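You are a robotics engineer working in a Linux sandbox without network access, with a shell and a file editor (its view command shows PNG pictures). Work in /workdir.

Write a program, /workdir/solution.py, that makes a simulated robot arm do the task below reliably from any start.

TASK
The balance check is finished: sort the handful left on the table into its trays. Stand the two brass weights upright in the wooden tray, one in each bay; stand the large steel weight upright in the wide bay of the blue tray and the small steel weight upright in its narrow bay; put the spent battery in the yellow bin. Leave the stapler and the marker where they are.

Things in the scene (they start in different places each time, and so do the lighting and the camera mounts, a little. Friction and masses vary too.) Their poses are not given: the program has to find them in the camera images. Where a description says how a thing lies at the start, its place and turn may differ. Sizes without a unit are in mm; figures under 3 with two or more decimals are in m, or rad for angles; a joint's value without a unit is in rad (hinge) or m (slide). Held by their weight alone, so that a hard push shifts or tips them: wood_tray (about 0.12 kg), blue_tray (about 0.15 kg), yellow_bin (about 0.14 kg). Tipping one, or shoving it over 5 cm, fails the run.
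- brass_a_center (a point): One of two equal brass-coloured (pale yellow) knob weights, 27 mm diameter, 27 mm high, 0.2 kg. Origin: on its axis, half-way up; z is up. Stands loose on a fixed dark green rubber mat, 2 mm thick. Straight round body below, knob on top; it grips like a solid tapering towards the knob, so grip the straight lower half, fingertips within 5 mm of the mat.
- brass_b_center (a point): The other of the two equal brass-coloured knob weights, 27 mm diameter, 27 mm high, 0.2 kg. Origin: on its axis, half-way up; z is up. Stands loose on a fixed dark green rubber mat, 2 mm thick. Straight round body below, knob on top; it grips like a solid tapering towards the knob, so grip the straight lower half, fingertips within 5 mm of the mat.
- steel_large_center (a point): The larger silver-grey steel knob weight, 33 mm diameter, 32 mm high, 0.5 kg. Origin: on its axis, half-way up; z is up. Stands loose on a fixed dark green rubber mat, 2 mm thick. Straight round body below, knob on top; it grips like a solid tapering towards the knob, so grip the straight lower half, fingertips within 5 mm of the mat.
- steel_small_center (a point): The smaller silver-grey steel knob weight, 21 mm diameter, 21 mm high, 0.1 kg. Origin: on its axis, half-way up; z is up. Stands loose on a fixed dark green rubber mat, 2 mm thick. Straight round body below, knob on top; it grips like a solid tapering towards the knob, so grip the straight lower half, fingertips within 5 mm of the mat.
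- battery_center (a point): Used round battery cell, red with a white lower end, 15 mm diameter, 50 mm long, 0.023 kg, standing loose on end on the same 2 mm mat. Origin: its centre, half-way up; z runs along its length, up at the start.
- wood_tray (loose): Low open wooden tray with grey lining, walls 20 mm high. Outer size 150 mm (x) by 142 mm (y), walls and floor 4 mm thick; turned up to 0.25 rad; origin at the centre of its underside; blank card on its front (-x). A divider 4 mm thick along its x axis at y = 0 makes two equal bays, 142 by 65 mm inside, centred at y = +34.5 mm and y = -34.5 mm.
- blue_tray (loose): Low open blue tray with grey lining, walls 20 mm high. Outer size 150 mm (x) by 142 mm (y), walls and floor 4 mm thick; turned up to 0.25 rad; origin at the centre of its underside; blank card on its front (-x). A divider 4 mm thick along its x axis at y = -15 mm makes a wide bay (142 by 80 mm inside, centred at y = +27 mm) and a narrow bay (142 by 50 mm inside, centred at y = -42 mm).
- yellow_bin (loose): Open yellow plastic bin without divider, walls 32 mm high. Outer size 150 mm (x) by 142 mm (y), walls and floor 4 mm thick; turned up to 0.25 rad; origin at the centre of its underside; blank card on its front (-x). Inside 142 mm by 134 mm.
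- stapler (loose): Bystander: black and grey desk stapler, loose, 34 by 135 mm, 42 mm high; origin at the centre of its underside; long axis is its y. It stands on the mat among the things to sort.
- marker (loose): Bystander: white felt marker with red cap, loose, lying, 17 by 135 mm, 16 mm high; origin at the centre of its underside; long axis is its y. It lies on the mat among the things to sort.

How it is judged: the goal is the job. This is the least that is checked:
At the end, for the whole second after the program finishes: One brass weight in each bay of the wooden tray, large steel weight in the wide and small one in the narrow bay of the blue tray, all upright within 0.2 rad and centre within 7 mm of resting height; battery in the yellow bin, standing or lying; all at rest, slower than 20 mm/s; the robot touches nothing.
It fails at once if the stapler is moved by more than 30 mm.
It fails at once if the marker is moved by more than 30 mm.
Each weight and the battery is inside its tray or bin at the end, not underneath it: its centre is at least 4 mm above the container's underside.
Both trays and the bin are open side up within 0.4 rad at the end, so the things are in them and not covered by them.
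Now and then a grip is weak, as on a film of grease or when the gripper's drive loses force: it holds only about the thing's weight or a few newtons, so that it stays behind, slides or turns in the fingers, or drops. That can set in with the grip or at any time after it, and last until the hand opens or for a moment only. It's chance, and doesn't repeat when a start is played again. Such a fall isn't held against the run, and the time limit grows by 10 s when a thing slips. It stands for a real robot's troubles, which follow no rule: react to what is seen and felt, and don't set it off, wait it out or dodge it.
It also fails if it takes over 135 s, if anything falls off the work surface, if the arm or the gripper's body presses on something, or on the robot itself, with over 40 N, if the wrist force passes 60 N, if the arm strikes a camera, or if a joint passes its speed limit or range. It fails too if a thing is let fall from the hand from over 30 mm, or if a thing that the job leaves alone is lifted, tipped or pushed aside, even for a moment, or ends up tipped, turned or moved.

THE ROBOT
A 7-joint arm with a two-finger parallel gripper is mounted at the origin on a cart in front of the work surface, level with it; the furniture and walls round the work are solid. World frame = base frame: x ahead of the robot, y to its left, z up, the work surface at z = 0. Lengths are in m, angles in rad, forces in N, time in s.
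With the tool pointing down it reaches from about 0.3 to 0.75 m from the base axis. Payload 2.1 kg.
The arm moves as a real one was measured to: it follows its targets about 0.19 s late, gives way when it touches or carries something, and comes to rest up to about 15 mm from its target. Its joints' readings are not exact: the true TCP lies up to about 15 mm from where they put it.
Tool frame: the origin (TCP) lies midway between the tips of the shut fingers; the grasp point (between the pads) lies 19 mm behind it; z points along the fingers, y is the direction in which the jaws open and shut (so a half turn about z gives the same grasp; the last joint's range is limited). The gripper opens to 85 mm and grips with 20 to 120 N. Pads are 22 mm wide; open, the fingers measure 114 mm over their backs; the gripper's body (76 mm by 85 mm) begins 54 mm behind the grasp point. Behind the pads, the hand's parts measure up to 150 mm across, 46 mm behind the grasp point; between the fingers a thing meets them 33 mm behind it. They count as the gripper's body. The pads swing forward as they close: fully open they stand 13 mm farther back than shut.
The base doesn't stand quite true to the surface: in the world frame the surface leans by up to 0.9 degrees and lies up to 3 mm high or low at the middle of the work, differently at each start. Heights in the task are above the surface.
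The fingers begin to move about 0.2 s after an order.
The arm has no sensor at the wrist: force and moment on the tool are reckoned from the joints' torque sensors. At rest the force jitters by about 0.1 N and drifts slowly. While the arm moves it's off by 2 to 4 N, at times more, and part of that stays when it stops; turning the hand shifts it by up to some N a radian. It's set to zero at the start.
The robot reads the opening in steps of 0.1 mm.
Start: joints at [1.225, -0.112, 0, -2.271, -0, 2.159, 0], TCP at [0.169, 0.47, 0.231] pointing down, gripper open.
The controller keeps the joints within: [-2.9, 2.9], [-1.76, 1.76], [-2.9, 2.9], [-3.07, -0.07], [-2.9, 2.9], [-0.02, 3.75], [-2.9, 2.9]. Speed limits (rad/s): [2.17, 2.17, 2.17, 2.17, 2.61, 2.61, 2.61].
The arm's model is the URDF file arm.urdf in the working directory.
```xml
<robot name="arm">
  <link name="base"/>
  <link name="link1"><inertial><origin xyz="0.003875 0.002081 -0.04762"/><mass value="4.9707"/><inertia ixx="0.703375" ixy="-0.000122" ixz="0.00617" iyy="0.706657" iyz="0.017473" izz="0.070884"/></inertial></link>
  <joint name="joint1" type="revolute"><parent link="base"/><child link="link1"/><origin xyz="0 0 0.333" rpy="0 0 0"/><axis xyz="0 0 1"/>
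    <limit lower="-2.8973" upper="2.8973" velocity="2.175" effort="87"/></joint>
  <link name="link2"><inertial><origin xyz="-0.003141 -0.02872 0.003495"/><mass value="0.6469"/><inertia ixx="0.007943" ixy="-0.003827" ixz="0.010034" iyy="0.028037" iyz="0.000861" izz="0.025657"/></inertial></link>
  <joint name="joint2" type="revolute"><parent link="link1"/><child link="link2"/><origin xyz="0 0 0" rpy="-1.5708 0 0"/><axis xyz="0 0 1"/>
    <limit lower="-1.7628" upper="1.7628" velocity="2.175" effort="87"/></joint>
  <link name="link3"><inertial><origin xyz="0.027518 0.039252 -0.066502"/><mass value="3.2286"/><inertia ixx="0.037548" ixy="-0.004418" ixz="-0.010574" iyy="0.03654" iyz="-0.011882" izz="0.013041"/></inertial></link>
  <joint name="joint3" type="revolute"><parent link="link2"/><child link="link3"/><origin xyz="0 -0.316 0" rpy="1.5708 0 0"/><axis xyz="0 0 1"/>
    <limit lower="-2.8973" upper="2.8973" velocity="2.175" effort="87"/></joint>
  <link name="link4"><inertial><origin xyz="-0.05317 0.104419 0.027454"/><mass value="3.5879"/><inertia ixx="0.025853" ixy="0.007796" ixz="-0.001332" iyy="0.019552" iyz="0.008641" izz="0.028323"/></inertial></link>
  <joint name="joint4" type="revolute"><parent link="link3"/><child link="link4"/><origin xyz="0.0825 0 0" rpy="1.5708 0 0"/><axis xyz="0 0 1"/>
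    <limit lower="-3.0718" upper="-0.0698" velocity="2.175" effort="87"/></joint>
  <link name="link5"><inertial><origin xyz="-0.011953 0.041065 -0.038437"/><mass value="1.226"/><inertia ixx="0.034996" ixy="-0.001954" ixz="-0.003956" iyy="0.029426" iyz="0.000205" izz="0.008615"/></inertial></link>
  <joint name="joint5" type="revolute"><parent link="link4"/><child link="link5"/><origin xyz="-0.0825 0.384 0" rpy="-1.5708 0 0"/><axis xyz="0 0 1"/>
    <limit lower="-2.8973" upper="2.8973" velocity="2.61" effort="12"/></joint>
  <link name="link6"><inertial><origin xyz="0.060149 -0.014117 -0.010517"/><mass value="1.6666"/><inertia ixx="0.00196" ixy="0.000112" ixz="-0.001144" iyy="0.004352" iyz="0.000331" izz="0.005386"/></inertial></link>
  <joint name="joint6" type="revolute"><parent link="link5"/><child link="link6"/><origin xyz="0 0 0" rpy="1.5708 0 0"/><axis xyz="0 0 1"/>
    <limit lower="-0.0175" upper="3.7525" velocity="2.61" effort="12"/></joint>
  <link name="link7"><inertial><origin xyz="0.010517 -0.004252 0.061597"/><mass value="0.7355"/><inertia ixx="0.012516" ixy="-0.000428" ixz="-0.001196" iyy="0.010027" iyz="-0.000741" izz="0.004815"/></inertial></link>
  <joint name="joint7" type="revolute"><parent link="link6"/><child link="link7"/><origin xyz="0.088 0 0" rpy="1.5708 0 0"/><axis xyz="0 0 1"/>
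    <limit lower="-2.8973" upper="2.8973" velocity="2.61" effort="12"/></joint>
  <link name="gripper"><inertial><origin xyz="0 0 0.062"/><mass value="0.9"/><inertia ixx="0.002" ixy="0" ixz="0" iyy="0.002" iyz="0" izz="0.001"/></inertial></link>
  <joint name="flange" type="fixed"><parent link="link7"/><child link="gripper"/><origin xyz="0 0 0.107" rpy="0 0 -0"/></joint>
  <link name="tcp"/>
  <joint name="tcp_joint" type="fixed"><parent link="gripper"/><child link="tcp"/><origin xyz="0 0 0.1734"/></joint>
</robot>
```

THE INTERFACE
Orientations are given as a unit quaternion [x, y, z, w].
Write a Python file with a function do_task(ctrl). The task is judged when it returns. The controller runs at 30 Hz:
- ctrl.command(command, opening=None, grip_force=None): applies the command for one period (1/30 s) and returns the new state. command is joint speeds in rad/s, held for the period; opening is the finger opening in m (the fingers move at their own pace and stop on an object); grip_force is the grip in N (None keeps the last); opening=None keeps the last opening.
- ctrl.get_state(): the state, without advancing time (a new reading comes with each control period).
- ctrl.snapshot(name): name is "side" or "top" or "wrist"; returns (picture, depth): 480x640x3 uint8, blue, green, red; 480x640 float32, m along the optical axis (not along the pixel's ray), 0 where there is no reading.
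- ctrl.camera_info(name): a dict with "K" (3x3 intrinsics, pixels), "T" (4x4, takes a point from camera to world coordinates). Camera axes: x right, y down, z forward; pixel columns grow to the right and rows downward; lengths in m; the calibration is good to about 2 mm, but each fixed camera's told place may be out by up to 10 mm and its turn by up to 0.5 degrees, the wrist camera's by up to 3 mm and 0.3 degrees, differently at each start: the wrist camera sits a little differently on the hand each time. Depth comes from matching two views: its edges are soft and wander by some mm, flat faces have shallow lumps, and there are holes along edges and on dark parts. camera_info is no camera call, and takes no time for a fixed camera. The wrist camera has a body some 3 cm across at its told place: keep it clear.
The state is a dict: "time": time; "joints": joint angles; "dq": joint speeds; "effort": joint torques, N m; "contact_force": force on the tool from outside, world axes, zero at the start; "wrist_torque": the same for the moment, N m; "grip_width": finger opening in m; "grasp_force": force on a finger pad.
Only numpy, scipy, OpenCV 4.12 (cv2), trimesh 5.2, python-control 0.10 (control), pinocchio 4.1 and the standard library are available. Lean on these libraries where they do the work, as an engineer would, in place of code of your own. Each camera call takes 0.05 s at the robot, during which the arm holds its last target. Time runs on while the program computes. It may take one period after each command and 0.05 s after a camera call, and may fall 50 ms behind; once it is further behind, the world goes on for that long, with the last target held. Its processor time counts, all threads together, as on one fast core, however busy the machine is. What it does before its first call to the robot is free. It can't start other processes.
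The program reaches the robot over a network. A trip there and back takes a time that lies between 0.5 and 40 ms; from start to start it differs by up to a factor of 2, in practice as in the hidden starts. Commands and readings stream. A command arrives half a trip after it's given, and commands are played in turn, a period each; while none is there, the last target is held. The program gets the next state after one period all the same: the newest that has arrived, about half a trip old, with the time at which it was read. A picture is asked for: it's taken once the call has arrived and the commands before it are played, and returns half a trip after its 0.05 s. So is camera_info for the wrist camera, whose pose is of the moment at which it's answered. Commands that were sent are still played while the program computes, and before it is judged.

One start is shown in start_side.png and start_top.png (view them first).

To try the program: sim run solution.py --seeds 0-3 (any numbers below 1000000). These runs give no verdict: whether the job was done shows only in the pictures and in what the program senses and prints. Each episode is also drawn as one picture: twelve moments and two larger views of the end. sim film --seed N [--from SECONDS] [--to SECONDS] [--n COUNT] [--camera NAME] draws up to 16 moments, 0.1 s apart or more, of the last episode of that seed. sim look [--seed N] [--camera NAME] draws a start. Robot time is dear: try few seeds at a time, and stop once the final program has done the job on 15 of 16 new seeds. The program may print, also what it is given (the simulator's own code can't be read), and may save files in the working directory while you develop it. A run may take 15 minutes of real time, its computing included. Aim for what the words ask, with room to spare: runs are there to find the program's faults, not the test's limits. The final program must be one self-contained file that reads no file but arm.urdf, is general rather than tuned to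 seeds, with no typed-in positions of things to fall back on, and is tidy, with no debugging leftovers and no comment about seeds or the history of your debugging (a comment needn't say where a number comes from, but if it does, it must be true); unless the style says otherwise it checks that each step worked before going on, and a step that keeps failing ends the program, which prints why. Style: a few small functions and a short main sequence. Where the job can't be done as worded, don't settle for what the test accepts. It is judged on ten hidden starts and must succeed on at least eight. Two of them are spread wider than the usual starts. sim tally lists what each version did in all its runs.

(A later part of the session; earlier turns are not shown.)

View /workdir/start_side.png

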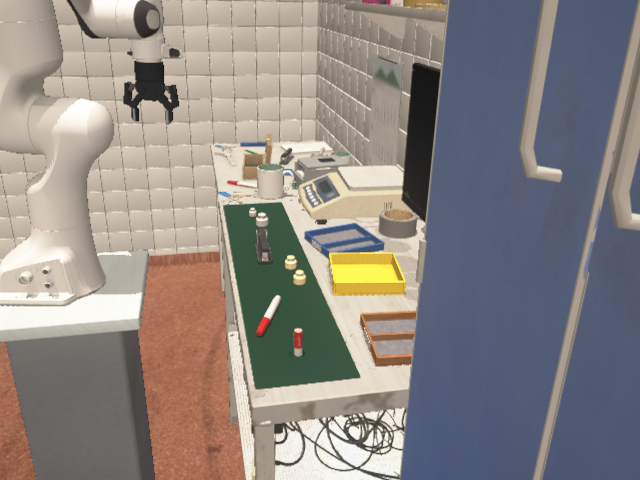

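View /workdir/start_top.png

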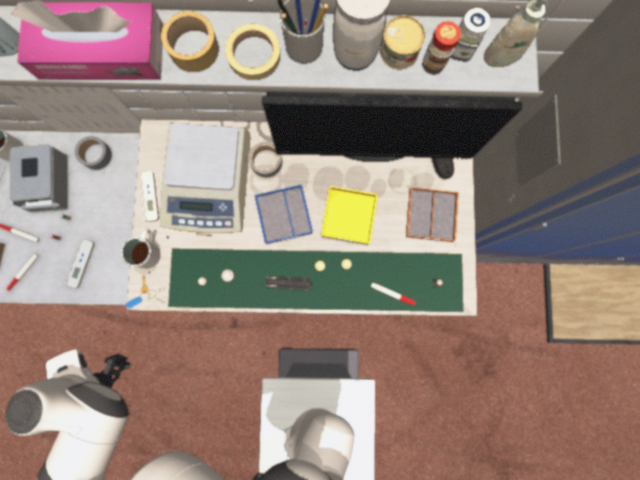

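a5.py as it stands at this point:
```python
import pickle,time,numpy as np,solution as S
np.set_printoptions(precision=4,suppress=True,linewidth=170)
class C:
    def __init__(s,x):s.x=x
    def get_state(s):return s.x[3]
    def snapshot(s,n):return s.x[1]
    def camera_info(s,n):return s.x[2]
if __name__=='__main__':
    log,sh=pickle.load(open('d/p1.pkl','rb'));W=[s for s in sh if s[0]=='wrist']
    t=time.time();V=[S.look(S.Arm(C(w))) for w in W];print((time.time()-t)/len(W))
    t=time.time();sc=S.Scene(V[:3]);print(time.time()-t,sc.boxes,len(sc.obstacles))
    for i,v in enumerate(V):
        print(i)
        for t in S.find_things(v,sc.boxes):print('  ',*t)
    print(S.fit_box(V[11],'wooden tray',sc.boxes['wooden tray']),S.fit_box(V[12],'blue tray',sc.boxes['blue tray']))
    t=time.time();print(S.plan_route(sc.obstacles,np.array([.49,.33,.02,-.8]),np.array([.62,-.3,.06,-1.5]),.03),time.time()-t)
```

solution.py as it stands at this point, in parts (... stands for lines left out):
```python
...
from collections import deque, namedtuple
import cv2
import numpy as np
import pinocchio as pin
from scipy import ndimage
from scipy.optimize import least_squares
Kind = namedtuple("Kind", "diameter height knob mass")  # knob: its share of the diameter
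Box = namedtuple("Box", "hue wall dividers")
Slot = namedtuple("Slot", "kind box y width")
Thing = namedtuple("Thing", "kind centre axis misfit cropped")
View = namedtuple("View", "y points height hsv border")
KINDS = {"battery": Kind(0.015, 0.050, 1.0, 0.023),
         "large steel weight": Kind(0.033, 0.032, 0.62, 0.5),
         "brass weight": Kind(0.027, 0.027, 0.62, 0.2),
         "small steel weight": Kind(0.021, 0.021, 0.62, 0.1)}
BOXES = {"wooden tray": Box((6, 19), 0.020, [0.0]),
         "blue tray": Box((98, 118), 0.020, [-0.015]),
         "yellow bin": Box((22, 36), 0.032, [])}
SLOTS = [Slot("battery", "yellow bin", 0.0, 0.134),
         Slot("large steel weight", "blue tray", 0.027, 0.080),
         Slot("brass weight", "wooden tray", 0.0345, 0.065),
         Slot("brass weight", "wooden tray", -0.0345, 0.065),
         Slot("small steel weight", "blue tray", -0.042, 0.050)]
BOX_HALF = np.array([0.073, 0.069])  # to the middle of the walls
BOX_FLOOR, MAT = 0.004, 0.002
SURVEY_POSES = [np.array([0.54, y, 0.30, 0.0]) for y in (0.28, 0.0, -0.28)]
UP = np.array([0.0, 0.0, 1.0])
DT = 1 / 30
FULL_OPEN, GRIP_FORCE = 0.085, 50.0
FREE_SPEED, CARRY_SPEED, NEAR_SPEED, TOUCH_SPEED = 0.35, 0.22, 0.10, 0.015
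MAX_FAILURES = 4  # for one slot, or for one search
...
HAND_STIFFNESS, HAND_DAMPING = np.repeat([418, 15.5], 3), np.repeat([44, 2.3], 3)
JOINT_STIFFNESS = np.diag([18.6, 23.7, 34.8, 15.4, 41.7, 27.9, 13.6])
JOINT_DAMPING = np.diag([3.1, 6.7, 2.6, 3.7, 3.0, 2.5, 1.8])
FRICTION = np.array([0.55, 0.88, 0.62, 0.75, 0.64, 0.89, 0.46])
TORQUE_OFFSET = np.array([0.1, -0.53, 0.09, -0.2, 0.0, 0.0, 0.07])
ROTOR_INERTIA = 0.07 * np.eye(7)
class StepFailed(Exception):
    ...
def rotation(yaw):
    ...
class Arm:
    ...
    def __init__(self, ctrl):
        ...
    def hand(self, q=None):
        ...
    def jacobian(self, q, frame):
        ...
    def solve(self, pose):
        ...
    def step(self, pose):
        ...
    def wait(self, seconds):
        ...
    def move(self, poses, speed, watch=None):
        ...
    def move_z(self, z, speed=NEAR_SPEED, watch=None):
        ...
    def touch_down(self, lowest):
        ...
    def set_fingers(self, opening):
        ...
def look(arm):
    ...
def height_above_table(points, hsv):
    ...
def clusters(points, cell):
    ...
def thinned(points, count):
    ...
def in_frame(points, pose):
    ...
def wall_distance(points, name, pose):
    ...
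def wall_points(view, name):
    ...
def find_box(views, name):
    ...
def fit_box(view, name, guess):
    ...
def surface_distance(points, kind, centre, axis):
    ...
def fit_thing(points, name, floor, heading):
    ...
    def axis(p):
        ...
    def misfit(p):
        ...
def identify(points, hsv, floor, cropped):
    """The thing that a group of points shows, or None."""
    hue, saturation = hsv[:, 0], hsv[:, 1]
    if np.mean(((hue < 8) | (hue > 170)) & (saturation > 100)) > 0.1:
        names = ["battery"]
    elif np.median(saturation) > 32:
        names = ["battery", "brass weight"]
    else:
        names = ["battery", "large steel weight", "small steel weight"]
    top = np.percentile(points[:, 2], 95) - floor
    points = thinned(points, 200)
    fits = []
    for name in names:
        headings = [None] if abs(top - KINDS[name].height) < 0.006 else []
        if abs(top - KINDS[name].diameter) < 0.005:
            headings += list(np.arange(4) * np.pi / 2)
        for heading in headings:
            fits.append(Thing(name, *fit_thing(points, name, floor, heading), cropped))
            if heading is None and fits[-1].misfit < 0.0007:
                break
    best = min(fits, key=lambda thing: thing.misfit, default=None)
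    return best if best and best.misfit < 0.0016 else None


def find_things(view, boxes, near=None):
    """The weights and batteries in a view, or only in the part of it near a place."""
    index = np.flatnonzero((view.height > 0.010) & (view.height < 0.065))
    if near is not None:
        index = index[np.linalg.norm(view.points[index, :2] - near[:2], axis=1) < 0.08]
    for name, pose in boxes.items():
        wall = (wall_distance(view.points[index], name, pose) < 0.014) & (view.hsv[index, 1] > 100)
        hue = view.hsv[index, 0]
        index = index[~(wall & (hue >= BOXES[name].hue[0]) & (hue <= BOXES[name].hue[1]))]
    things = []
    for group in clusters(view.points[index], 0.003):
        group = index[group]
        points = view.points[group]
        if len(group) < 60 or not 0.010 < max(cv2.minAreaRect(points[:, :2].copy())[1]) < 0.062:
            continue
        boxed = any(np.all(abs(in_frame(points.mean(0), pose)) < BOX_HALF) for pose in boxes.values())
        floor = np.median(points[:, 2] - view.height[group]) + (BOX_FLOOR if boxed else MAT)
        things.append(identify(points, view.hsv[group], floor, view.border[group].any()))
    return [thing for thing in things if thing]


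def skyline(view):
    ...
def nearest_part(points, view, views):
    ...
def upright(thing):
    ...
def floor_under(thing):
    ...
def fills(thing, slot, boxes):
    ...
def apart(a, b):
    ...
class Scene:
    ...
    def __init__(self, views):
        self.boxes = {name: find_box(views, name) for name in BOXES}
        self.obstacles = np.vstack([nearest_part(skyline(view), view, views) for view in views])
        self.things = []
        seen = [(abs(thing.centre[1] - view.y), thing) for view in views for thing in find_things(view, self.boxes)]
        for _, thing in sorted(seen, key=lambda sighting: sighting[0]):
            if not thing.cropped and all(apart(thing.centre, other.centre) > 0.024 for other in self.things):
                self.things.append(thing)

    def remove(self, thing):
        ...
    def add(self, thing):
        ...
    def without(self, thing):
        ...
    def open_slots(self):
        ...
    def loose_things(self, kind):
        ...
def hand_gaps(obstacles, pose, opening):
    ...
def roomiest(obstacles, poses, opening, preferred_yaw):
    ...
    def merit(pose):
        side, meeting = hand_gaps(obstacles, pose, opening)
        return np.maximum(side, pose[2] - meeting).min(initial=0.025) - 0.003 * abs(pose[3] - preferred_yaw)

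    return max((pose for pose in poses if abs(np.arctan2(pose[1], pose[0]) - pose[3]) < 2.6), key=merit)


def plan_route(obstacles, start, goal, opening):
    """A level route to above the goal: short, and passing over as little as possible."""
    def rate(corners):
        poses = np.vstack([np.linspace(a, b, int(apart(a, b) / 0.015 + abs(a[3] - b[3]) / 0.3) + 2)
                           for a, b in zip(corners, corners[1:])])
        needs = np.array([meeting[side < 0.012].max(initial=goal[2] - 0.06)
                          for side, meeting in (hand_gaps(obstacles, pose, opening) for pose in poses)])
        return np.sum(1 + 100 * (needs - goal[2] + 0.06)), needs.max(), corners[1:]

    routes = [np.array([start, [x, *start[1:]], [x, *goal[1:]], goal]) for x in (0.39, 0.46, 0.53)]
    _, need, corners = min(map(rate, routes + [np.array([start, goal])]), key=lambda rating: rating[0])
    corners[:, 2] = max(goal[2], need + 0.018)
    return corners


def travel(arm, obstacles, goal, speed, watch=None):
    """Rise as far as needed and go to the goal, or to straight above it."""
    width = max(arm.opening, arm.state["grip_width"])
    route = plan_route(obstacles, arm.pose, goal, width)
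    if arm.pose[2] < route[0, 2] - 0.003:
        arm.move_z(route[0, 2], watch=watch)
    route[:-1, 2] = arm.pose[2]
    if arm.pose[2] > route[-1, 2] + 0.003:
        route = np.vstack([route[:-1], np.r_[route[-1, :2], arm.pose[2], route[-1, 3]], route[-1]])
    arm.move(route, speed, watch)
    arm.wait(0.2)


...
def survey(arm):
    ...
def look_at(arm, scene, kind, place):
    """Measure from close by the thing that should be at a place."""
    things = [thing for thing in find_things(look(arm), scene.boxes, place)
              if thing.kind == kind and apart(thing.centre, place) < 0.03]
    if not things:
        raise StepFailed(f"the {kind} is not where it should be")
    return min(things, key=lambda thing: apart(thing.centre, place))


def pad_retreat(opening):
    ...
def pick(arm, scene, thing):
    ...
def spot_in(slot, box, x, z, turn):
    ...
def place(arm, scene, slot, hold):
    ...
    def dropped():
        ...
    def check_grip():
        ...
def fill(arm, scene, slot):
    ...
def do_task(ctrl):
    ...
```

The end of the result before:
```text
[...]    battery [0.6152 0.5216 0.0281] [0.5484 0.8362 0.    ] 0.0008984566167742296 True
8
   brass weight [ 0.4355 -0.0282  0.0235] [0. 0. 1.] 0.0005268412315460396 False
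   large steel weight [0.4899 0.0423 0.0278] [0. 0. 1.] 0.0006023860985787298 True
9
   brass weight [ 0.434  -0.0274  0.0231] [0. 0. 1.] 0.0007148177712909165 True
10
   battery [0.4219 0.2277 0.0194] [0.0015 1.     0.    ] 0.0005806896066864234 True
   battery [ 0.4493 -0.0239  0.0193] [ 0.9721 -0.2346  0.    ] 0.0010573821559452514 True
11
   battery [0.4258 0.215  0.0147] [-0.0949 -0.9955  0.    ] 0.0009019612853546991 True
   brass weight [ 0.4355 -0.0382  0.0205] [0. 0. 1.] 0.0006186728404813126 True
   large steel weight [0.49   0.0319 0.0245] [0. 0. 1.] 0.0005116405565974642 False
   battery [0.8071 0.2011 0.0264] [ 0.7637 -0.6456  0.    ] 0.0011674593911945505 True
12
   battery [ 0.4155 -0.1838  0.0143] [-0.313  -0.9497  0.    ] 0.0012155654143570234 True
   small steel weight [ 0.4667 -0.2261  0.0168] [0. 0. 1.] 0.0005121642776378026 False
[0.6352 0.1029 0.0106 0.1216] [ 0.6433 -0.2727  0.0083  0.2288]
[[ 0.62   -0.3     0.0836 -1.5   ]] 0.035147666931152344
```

```bash
cd /workdir; python - <<'E'
s=open('solution.py').read()
a=s.index('    hue, saturation = hsv[:, 0], hsv[:, 1]\n');b=s.index('        for heading in headings:')
s=s[:a]+'''    hue, saturation = hsv[:, 0], hsv[:, 1]
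    red = np.mean(((hue < 8) | (hue > 170)) & (saturation > 100)) > 0.1
    brassy = np.median(saturation) > 32
    top = np.percentile(points[:, 2], 95) - floor
    width = min(cv2.minAreaRect(points[:, :2].copy())[1])
    colour_fits = {"battery": red or top > 0.04,  # seen end on, it shows no red
                   "brass weight": brassy and not red,
                   "large steel weight": not brassy, "small steel weight": not brassy}
    points = thinned(points, 200)
    fits = []
    for name, kind in KINDS.items():
        if not colour_fits[name] or not 0.55 < width / kind.diameter < 1.7:
            continue
        headings = [None] if abs(top - kind.height) < 0.006 else []
        if abs(top - kind.diameter) < 0.005:
            headings += list(np.arange(4) * np.pi / 2)
'''+s[b:]
s=s.replace("fits[-1].misfit < 0.0007","fits[-1].misfit < 0.0008")
s=s.replace('''def find_things(view, boxes, near=None):
    """The weights and batteries in a view, or only in the part of it near a place."""
    index = np.flatnonzero((view.height > 0.010) & (view.height < 0.065))
    if near is not None:
        index = index[np.linalg.norm(view.points[index, :2] - near[:2], axis=1) < 0.08]
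''','''def find_things(view, boxes, y, reach):
    """The weights and batteries in the strip of a view that lies within reach of y."""
    index = np.flatnonzero((view.height > 0.010) & (view.height < 0.065) & (abs(view.points[:, 1] - y) < reach))
''')
s=s.replace("view.border[group].any()))","cropped))").replace("        things.append(identify(","        cropped = view.border[group].any() or abs(points[:, 1] - y).max() > reach - 0.002\n        things.append(identify(")
s=s.replace("find_things(look(arm), scene.boxes, place)","find_things(look(arm), scene.boxes, place[1], 0.08)")
s=s.replace("        seen = [(abs(thing.centre[1] - view.y), thing) for view in views for thing in find_things(view, self.boxes)]","        seen = [(abs(thing.centre[1] - view.y), thing)\n                for view in views for thing in find_things(view, self.boxes, view.y, 0.3)]")
open('solution.py','w').write(s)
E
cat > tail.py <<'E'

import pickle as _p, time as _t
_do=do_task; _L=dict(steps=[],shots=[],ev=[])
_step=Arm.step
def _s(self,pose):
    _step(self,pose); _L['steps'].append((self.pose.copy(),self.state,self.hand().homogeneous,self.opening))
Arm.step=_s
def _wrap(n):
    f=globals()[n]
    def g(*a,**k):
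        t=_L['steps'][-1][1]['time'] if _L['steps'] else 0
        try: r=f(*a,**k)
        except StepFailed as e: _L['ev'].append((t,n,'FAIL '+str(e))); raise
        _L['ev'].append((t,n,repr(r.things)+repr(r.boxes) if n=='survey' else repr(r))); return r
    globals()[n]=g
for _n in ['survey','look_at','fit_box','roomiest','plan_route','pick','place']:_wrap(_n)
class _C:
    def __init__(s,c):s.c=c;s.command=c.command;s.get_state=c.get_state
    def snapshot(s,n):s.im=s.c.snapshot(n);return s.im
    def camera_info(s,n):
        i=s.c.camera_info(n);_L['shots'].append((n,s.im,i,_L['steps'][-1][1]));return i
def do_task(ctrl):
    np.set_printoptions(precision=4,suppress=True,linewidth=200)
    try:_do(_C(ctrl))
    finally:
        n='d/r%d.pkl'%(_t.time()*1000%1e8);_p.dump(_L,open(n,'wb'));print(n)
E
cat > plot.py <<'E'
import pickle,sys,numpy as np,cv2
import matplotlib; matplotlib.use('Agg'); import matplotlib.pyplot as plt
L=pickle.load(open(sys.argv[1],'rb'));a,b=map(float,sys.argv[2:4]) if len(sys.argv)>2 else (0,999)
S=[s for s in L['steps'] if a<s[1]['time']<b]
for e in L['ev']:
    if a<=e[0]<b:print('%.1f'%e[0],e[1],e[2].replace('array','').replace('\n','').replace('np.float64','')[:900])
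t=np.array([s[1]['time'] for s in S]);X=np.array([s[0] for s in S]);P=np.array([s[2][:3,3] for s in S])
fig,ax=plt.subplots(5,1,figsize=(20,13),sharex=True)
ax[0].plot(t,X[:,2],'--',t,P[:,2]);ax[0].set_ylim(-.02,.13);ax[1].plot(t[2:],(P[2:]-X[:-2,:3])*1e3);ax[1].set_ylim(-10,10)
ax[2].plot(t,[s[1]['contact_force'] for s in S]);ax[3].plot(t,[(s[1]['grip_width']*1e3,s[1]['grasp_force']) for s in S]);ax[4].plot(t,[s[1]['dq'] for s in S])
for x in ax:x.grid()
plt.tight_layout();plt.savefig('m.png',dpi=85)
I=[cv2.putText(cv2.resize(s[1][0],(400,300)),'%.1f'%s[3]['time'],(5,25),0,.8,(255,0,255),2) for s in L['shots'] if a<s[3]['time']<b]
while len(I)%5:I.append(I[0]*0)
if I:cv2.imwrite('m1.png',np.vstack([np.hstack(I[i:i+5]) for i in range(0,len(I),5)]))
E
sed -i 's/S.find_things(v,sc.boxes)/S.find_things(v,sc.boxes,v.y,.3)/' a5.py; OMP_NUM_THREADS=1 python a5.py | grep -v True; cat solution.py tail.py > dev.py; sim run dev.py --seeds 0; python plot.py $(ls -t d/r*|head -1)
```

View /workdir/m.png

View /workdir/m1.png

```text
0.024203153756948616
0.09717178344726562 {'wooden tray': array([0.6346, 0.1028, 0.0121, 0.1211]), 'blue tray': array([ 0.6429, -0.271 ,  0.011 ,  0.2291]), 'yellow bin': array([ 0.6422, -0.0886,  0.0136,  0.2537])} 2251
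0
   brass weight [ 0.4412 -0.0284  0.0227] [0. 0. 1.] 0.0007046207522455519 False
   large steel weight [0.4953 0.0413 0.0275] [0. 0. 1.] 0.0006491734625952914 False
   battery [0.4966 0.3348 0.0387] [0. 0. 1.] 0.0005268316167800445 False
1
   brass weight [ 0.4128 -0.1888  0.0228] [0. 0. 1.] 0.0006446842556147155 False
   brass weight [ 0.4365 -0.0359  0.0223] [0. 0. 1.] 0.0006719764764899162 False
   small steel weight [ 0.4769 -0.2176  0.022 ] [0. 0. 1.] 0.0005461850968865113 False
   large steel weight [0.4915 0.0344 0.0262] [0. 0. 1.] 0.000651777733593176 False
2
   brass weight [ 0.4056 -0.1943  0.0194] [0. 0. 1.] 0.000707601152817693 False
   brass weight [ 0.4292 -0.0412  0.0171] [0. 0. 1.] 0.0006195627701560332 False
   small steel weight [ 0.4687 -0.2232  0.0185] [0. 0. 1.] 0.0005664558129318996 False
   large steel weight [0.4827 0.0292 0.0194] [0. 0. 1.] 0.0007102530477233538 False
3
   brass weight [ 0.405  -0.1892  0.0199] [0. 0. 1.] 0.0005907696508446942 False
   small steel weight [ 0.468  -0.218   0.0189] [0. 0. 1.] 0.0005032793599779435 False
4
   brass weight [ 0.4098 -0.1853  0.0226] [0. 0. 1.] 0.0005378378664239669 False
   brass weight [ 0.433  -0.032   0.0225] [0. 0. 1.] 0.0004677635395085546 False
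   small steel weight [ 0.4728 -0.2133  0.0215] [0. 0. 1.] 0.0005524497526146406 False
5
6
   large steel weight [0.488  0.0346 0.0261] [0. 0. 1.] 0.0005623047075350803 False
7
   battery [0.4929 0.3368 0.0382] [0. 0. 1.] 0.0005228658741068713 False
8
   brass weight [ 0.4355 -0.0282  0.0235] [0. 0. 1.] 0.0005268412315460396 False
9
10
11
   large steel weight [0.49   0.0319 0.0245] [0. 0. 1.] 0.0005116405565974642 False
12
   small steel weight [ 0.4667 -0.2261  0.0168] [0. 0. 1.] 0.0005121642776378026 False
[0.6352 0.1029 0.0106 0.1216] [ 0.6433 -0.2727  0.0083  0.2288]
[[ 0.62   -0.3     0.0836 -1.5   ]] 0.03564453125
seed 0: ran (86.81 s, 0.78 s of it while the program computed)
  peaks (forces smoothed over 0.04 s; joint_speed as a share of its limit): {'wrist_N': 8.72, 'joint_speed': 0.62}
  printed:
    22 s: battery put in the yellow bin
    37 s: large steel weight put in the blue tray
    51 s: brass weight put in the wooden tray
    65 s: brass weight put in the wooden tray
    79 s: small steel weight put in the blue tray
    Done: all five things are seen in their places.
    d/r19615933.pkl
seed 0 drawn, picture: /workdir/pics/film_4_0.png
1 run
6.3 fit_box ([0.6383, 0.0993, 0.0114, 0.1135])
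6.3 fit_box ([ 0.6438, -0.2759,  0.0095,  0.2247])
6.3 fit_box ([ 0.6445, -0.0925,  0.0135,  0.2535])
0.0 survey [Thing(kind='large steel weight', centre=([0.494 , 0.0322, 0.0255]), axis=([0., 0., 1.]), misfit=(0.0008127168674531288), cropped=np.False_), Thing(kind='brass weight', centre=([ 0.4392, -0.0381,  0.022 ]), axis=([0., 0., 1.]), misfit=(0.0007980960613085557), cropped=np.False_), Thing(kind='battery', centre=([0.5006, 0.3335, 0.037 ]), axis=([0., 0., 1.]), misfit=(0.0007110267080296784), cropped=np.False_), Thing(kind='small steel weight', centre=([ 0.4682, -0.2265,  0.0168]), axis=([0., 0., 1.]), misfit=(0.0006397231837697461), cropped=np.False_), Thing(kind='brass weight', centre=([ 0.406 , -0.198 ,  0.0175]), axis=([0., 0., 1.]), misfit=(0.0007012593260126606), cropped=np.False_)]{'wooden tray': ([0.6383, 0.0993, 0.0114, 0.1135]), 'blue tray': ([ 0.6438, -0.2759,  0.0095,  0.2247]), 'yellow bin': ([ 0.6445, -0.0925,  0.0135,  0.2535])}
6.3 roomiest ([ 0.5006,  0.3335,  0.012 , -0.15  ])
6.3 plan_route ([[ 0.53  , -0.28  ,  0.087 ,  0.    ],       [ 0.53  ,  0.3335,  0.087 , -0.15  ],       [ 0.5006,  0.3335,  0.087 , -0.15  ]])
9.9 look_at Thing(kind='battery', centre=([0.4936, 0.336 , 0.0381]), axis=([0., 0., 1.]), misfit=(0.0005393671824209041), cropped=np.False_)
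6.3 pick 0.016
11.8 roomiest ([ 0.6348, -0.095 ,  0.0335, -1.3173])
11.8 plan_route ([[ 0.6348, -0.095 ,  0.0835, -1.3173]])
16.0 fit_box ([ 0.6391, -0.0931,  0.0081,  0.2588])
21.7 look_at Thing(kind='battery', centre=([ 0.6323, -0.0931,  0.0367]), axis=([0., 0., 1.]), misfit=(0.00045141947999406413), cropped=np.False_)
11.8 place None
21.7 roomiest ([0.494 , 0.0322, 0.0095, 0.15  ])
21.7 plan_route ([[0.494 , 0.0322, 0.0845, 0.15  ]])
24.1 look_at Thing(kind='large steel weight', centre=([0.4889, 0.0388, 0.0261]), axis=([0., 0., 1.]), misfit=(0.0005041682821591788), cropped=np.False_)
21.7 pick (0.0008278604282843712)
27.6 roomiest ([ 0.6475, -0.2473,  0.0143, -1.3461])
27.6 plan_route ([[ 0.53  ,  0.0388,  0.0643,  0.15  ],       [ 0.53  , -0.2473,  0.0643, -1.3461],       [ 0.6475, -0.2473,  0.0643, -1.3461]])
32.1 fit_box ([ 0.644 , -0.2713,  0.008 ,  0.2336])
37.0 look_at Thing(kind='large steel weight', centre=([ 0.6489, -0.2437,  0.0273]), axis=([0., 0., 1.]), misfit=(0.0005155640650993598), cropped=np.False_)
27.6 place None
37.0 roomiest ([ 0.406, -0.198,  0.004, -0.75 ])
37.0 plan_route ([[ 0.406, -0.198,  0.079, -0.75 ]])
38.9 look_at Thing(kind='brass weight', centre=([ 0.4068, -0.19  ,  0.0214]), axis=([0., 0., 1.]), misfit=(0.0004578319425313041), cropped=np.False_)
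37.0 pick (0.0013626649476406513)
42.2 roomiest ([ 0.6245,  0.1325,  0.0167, -1.4573])
42.2 plan_route ([[ 0.6245,  0.1325,  0.0667, -1.4573]])
46.1 fit_box ([0.6353, 0.1046, 0.0107, 0.1258])
51.4 look_at Thing(kind='brass weight', centre=([0.6253, 0.1375, 0.0276]), axis=([0., 0., 1.]), misfit=(0.0005534622623113793), cropped=np.False_)
42.2 place None
51.4 roomiest ([ 0.4392, -0.0381,  0.0085, -0.75  ])
51.4 plan_route ([[ 0.4392, -0.0381,  0.0835, -0.75  ]])
53.3 look_at Thing(kind='brass weight', centre=([ 0.4345, -0.0334,  0.0226]), axis=([0., 0., 1.]), misfit=(0.0004995188544105894), cropped=np.False_)
51.4 pick (0.0013626649476406513)
56.8 roomiest ([ 0.6297,  0.0691,  0.016 , -1.445 ])
56.8 plan_route ([[ 0.6297,  0.0691,  0.066 , -1.445 ]])
59.9 fit_box ([0.6339, 0.1028, 0.0101, 0.1254])
64.9 look_at Thing(kind='brass weight', centre=([0.6309, 0.0666, 0.0269]), axis=([0., 0., 1.]), misfit=(0.0005807160126394255), cropped=np.False_)
56.8 place None
64.9 roomiest ([ 0.4682, -0.2265,  0.0063, -0.75  ])
64.9 plan_route ([[ 0.46  ,  0.0673,  0.0813, -1.4454],       [ 0.46  , -0.2265,  0.0813, -0.75  ],       [ 0.4682, -0.2265,  0.0813, -0.75  ]])
67.4 look_at Thing(kind='small steel weight', centre=([ 0.4674, -0.2196,  0.0186]), axis=([0., 0., 1.]), misfit=(0.0004951561225243406), cropped=np.False_)
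64.9 pick (0.0017340285895510853)
70.7 roomiest ([ 0.644 , -0.3145,  0.0137, -1.3372])
70.7 plan_route ([[ 0.644 , -0.3145,  0.0637, -1.3372]])
73.7 fit_box ([ 0.6417, -0.273 ,  0.0067,  0.2325])
78.8 look_at Thing(kind='small steel weight', centre=([ 0.6443, -0.3192,  0.0216]), axis=([0., 0., 1.]), misfit=(0.00046197840484022405), cropped=np.False_)
70.7 place None
85.2 fit_box ([0.6373, 0.1001, 0.011 , 0.1245])
85.2 fit_box ([ 0.6437, -0.2761,  0.0089,  0.2211])
85.2 fit_box ([ 0.6447, -0.0916,  0.0131,  0.2598])
78.8 survey [Thing(kind='large steel weight', centre=([ 0.6501, -0.2455,  0.0277]), axis=([0., 0., 1.]), misfit=(0.0007245331158002345), cropped=np.False_), Thing(kind='small steel weight', centre=([ 0.647 , -0.3209,  0.0239]), axis=([0., 0., 1.]), misfit=(0.0007414247427737257), cropped=np.False_), Thing(kind='brass weight', centre=([0.6344, 0.0668, 0.0285]), axis=([0., 0., 1.]), misfit=(0.0007016412130587954), cropped=np.False_), Thing(kind='battery', centre=([ 0.6394, -0.0905,  0.0409]), axis=([0., 0., 1.]), misfit=(0.0006015688245926888), cropped=np.False_), Thing(kind='brass weight', centre=([0.6266, 0.1366, 0.0275]), axis=([0., 0., 1.]), misfit=(0.0007498767249179427), cropped=np.False_)]{'wooden tray': ([0.6373, 0.1001, 0.011 , 0.1245]), 'blue tray': ([ 0.6437, -0.2761,  0.0089,  0.2211]), 'yellow bin': ([ 0.6447, -0.0916,  0.0131,  0.2598])}
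```

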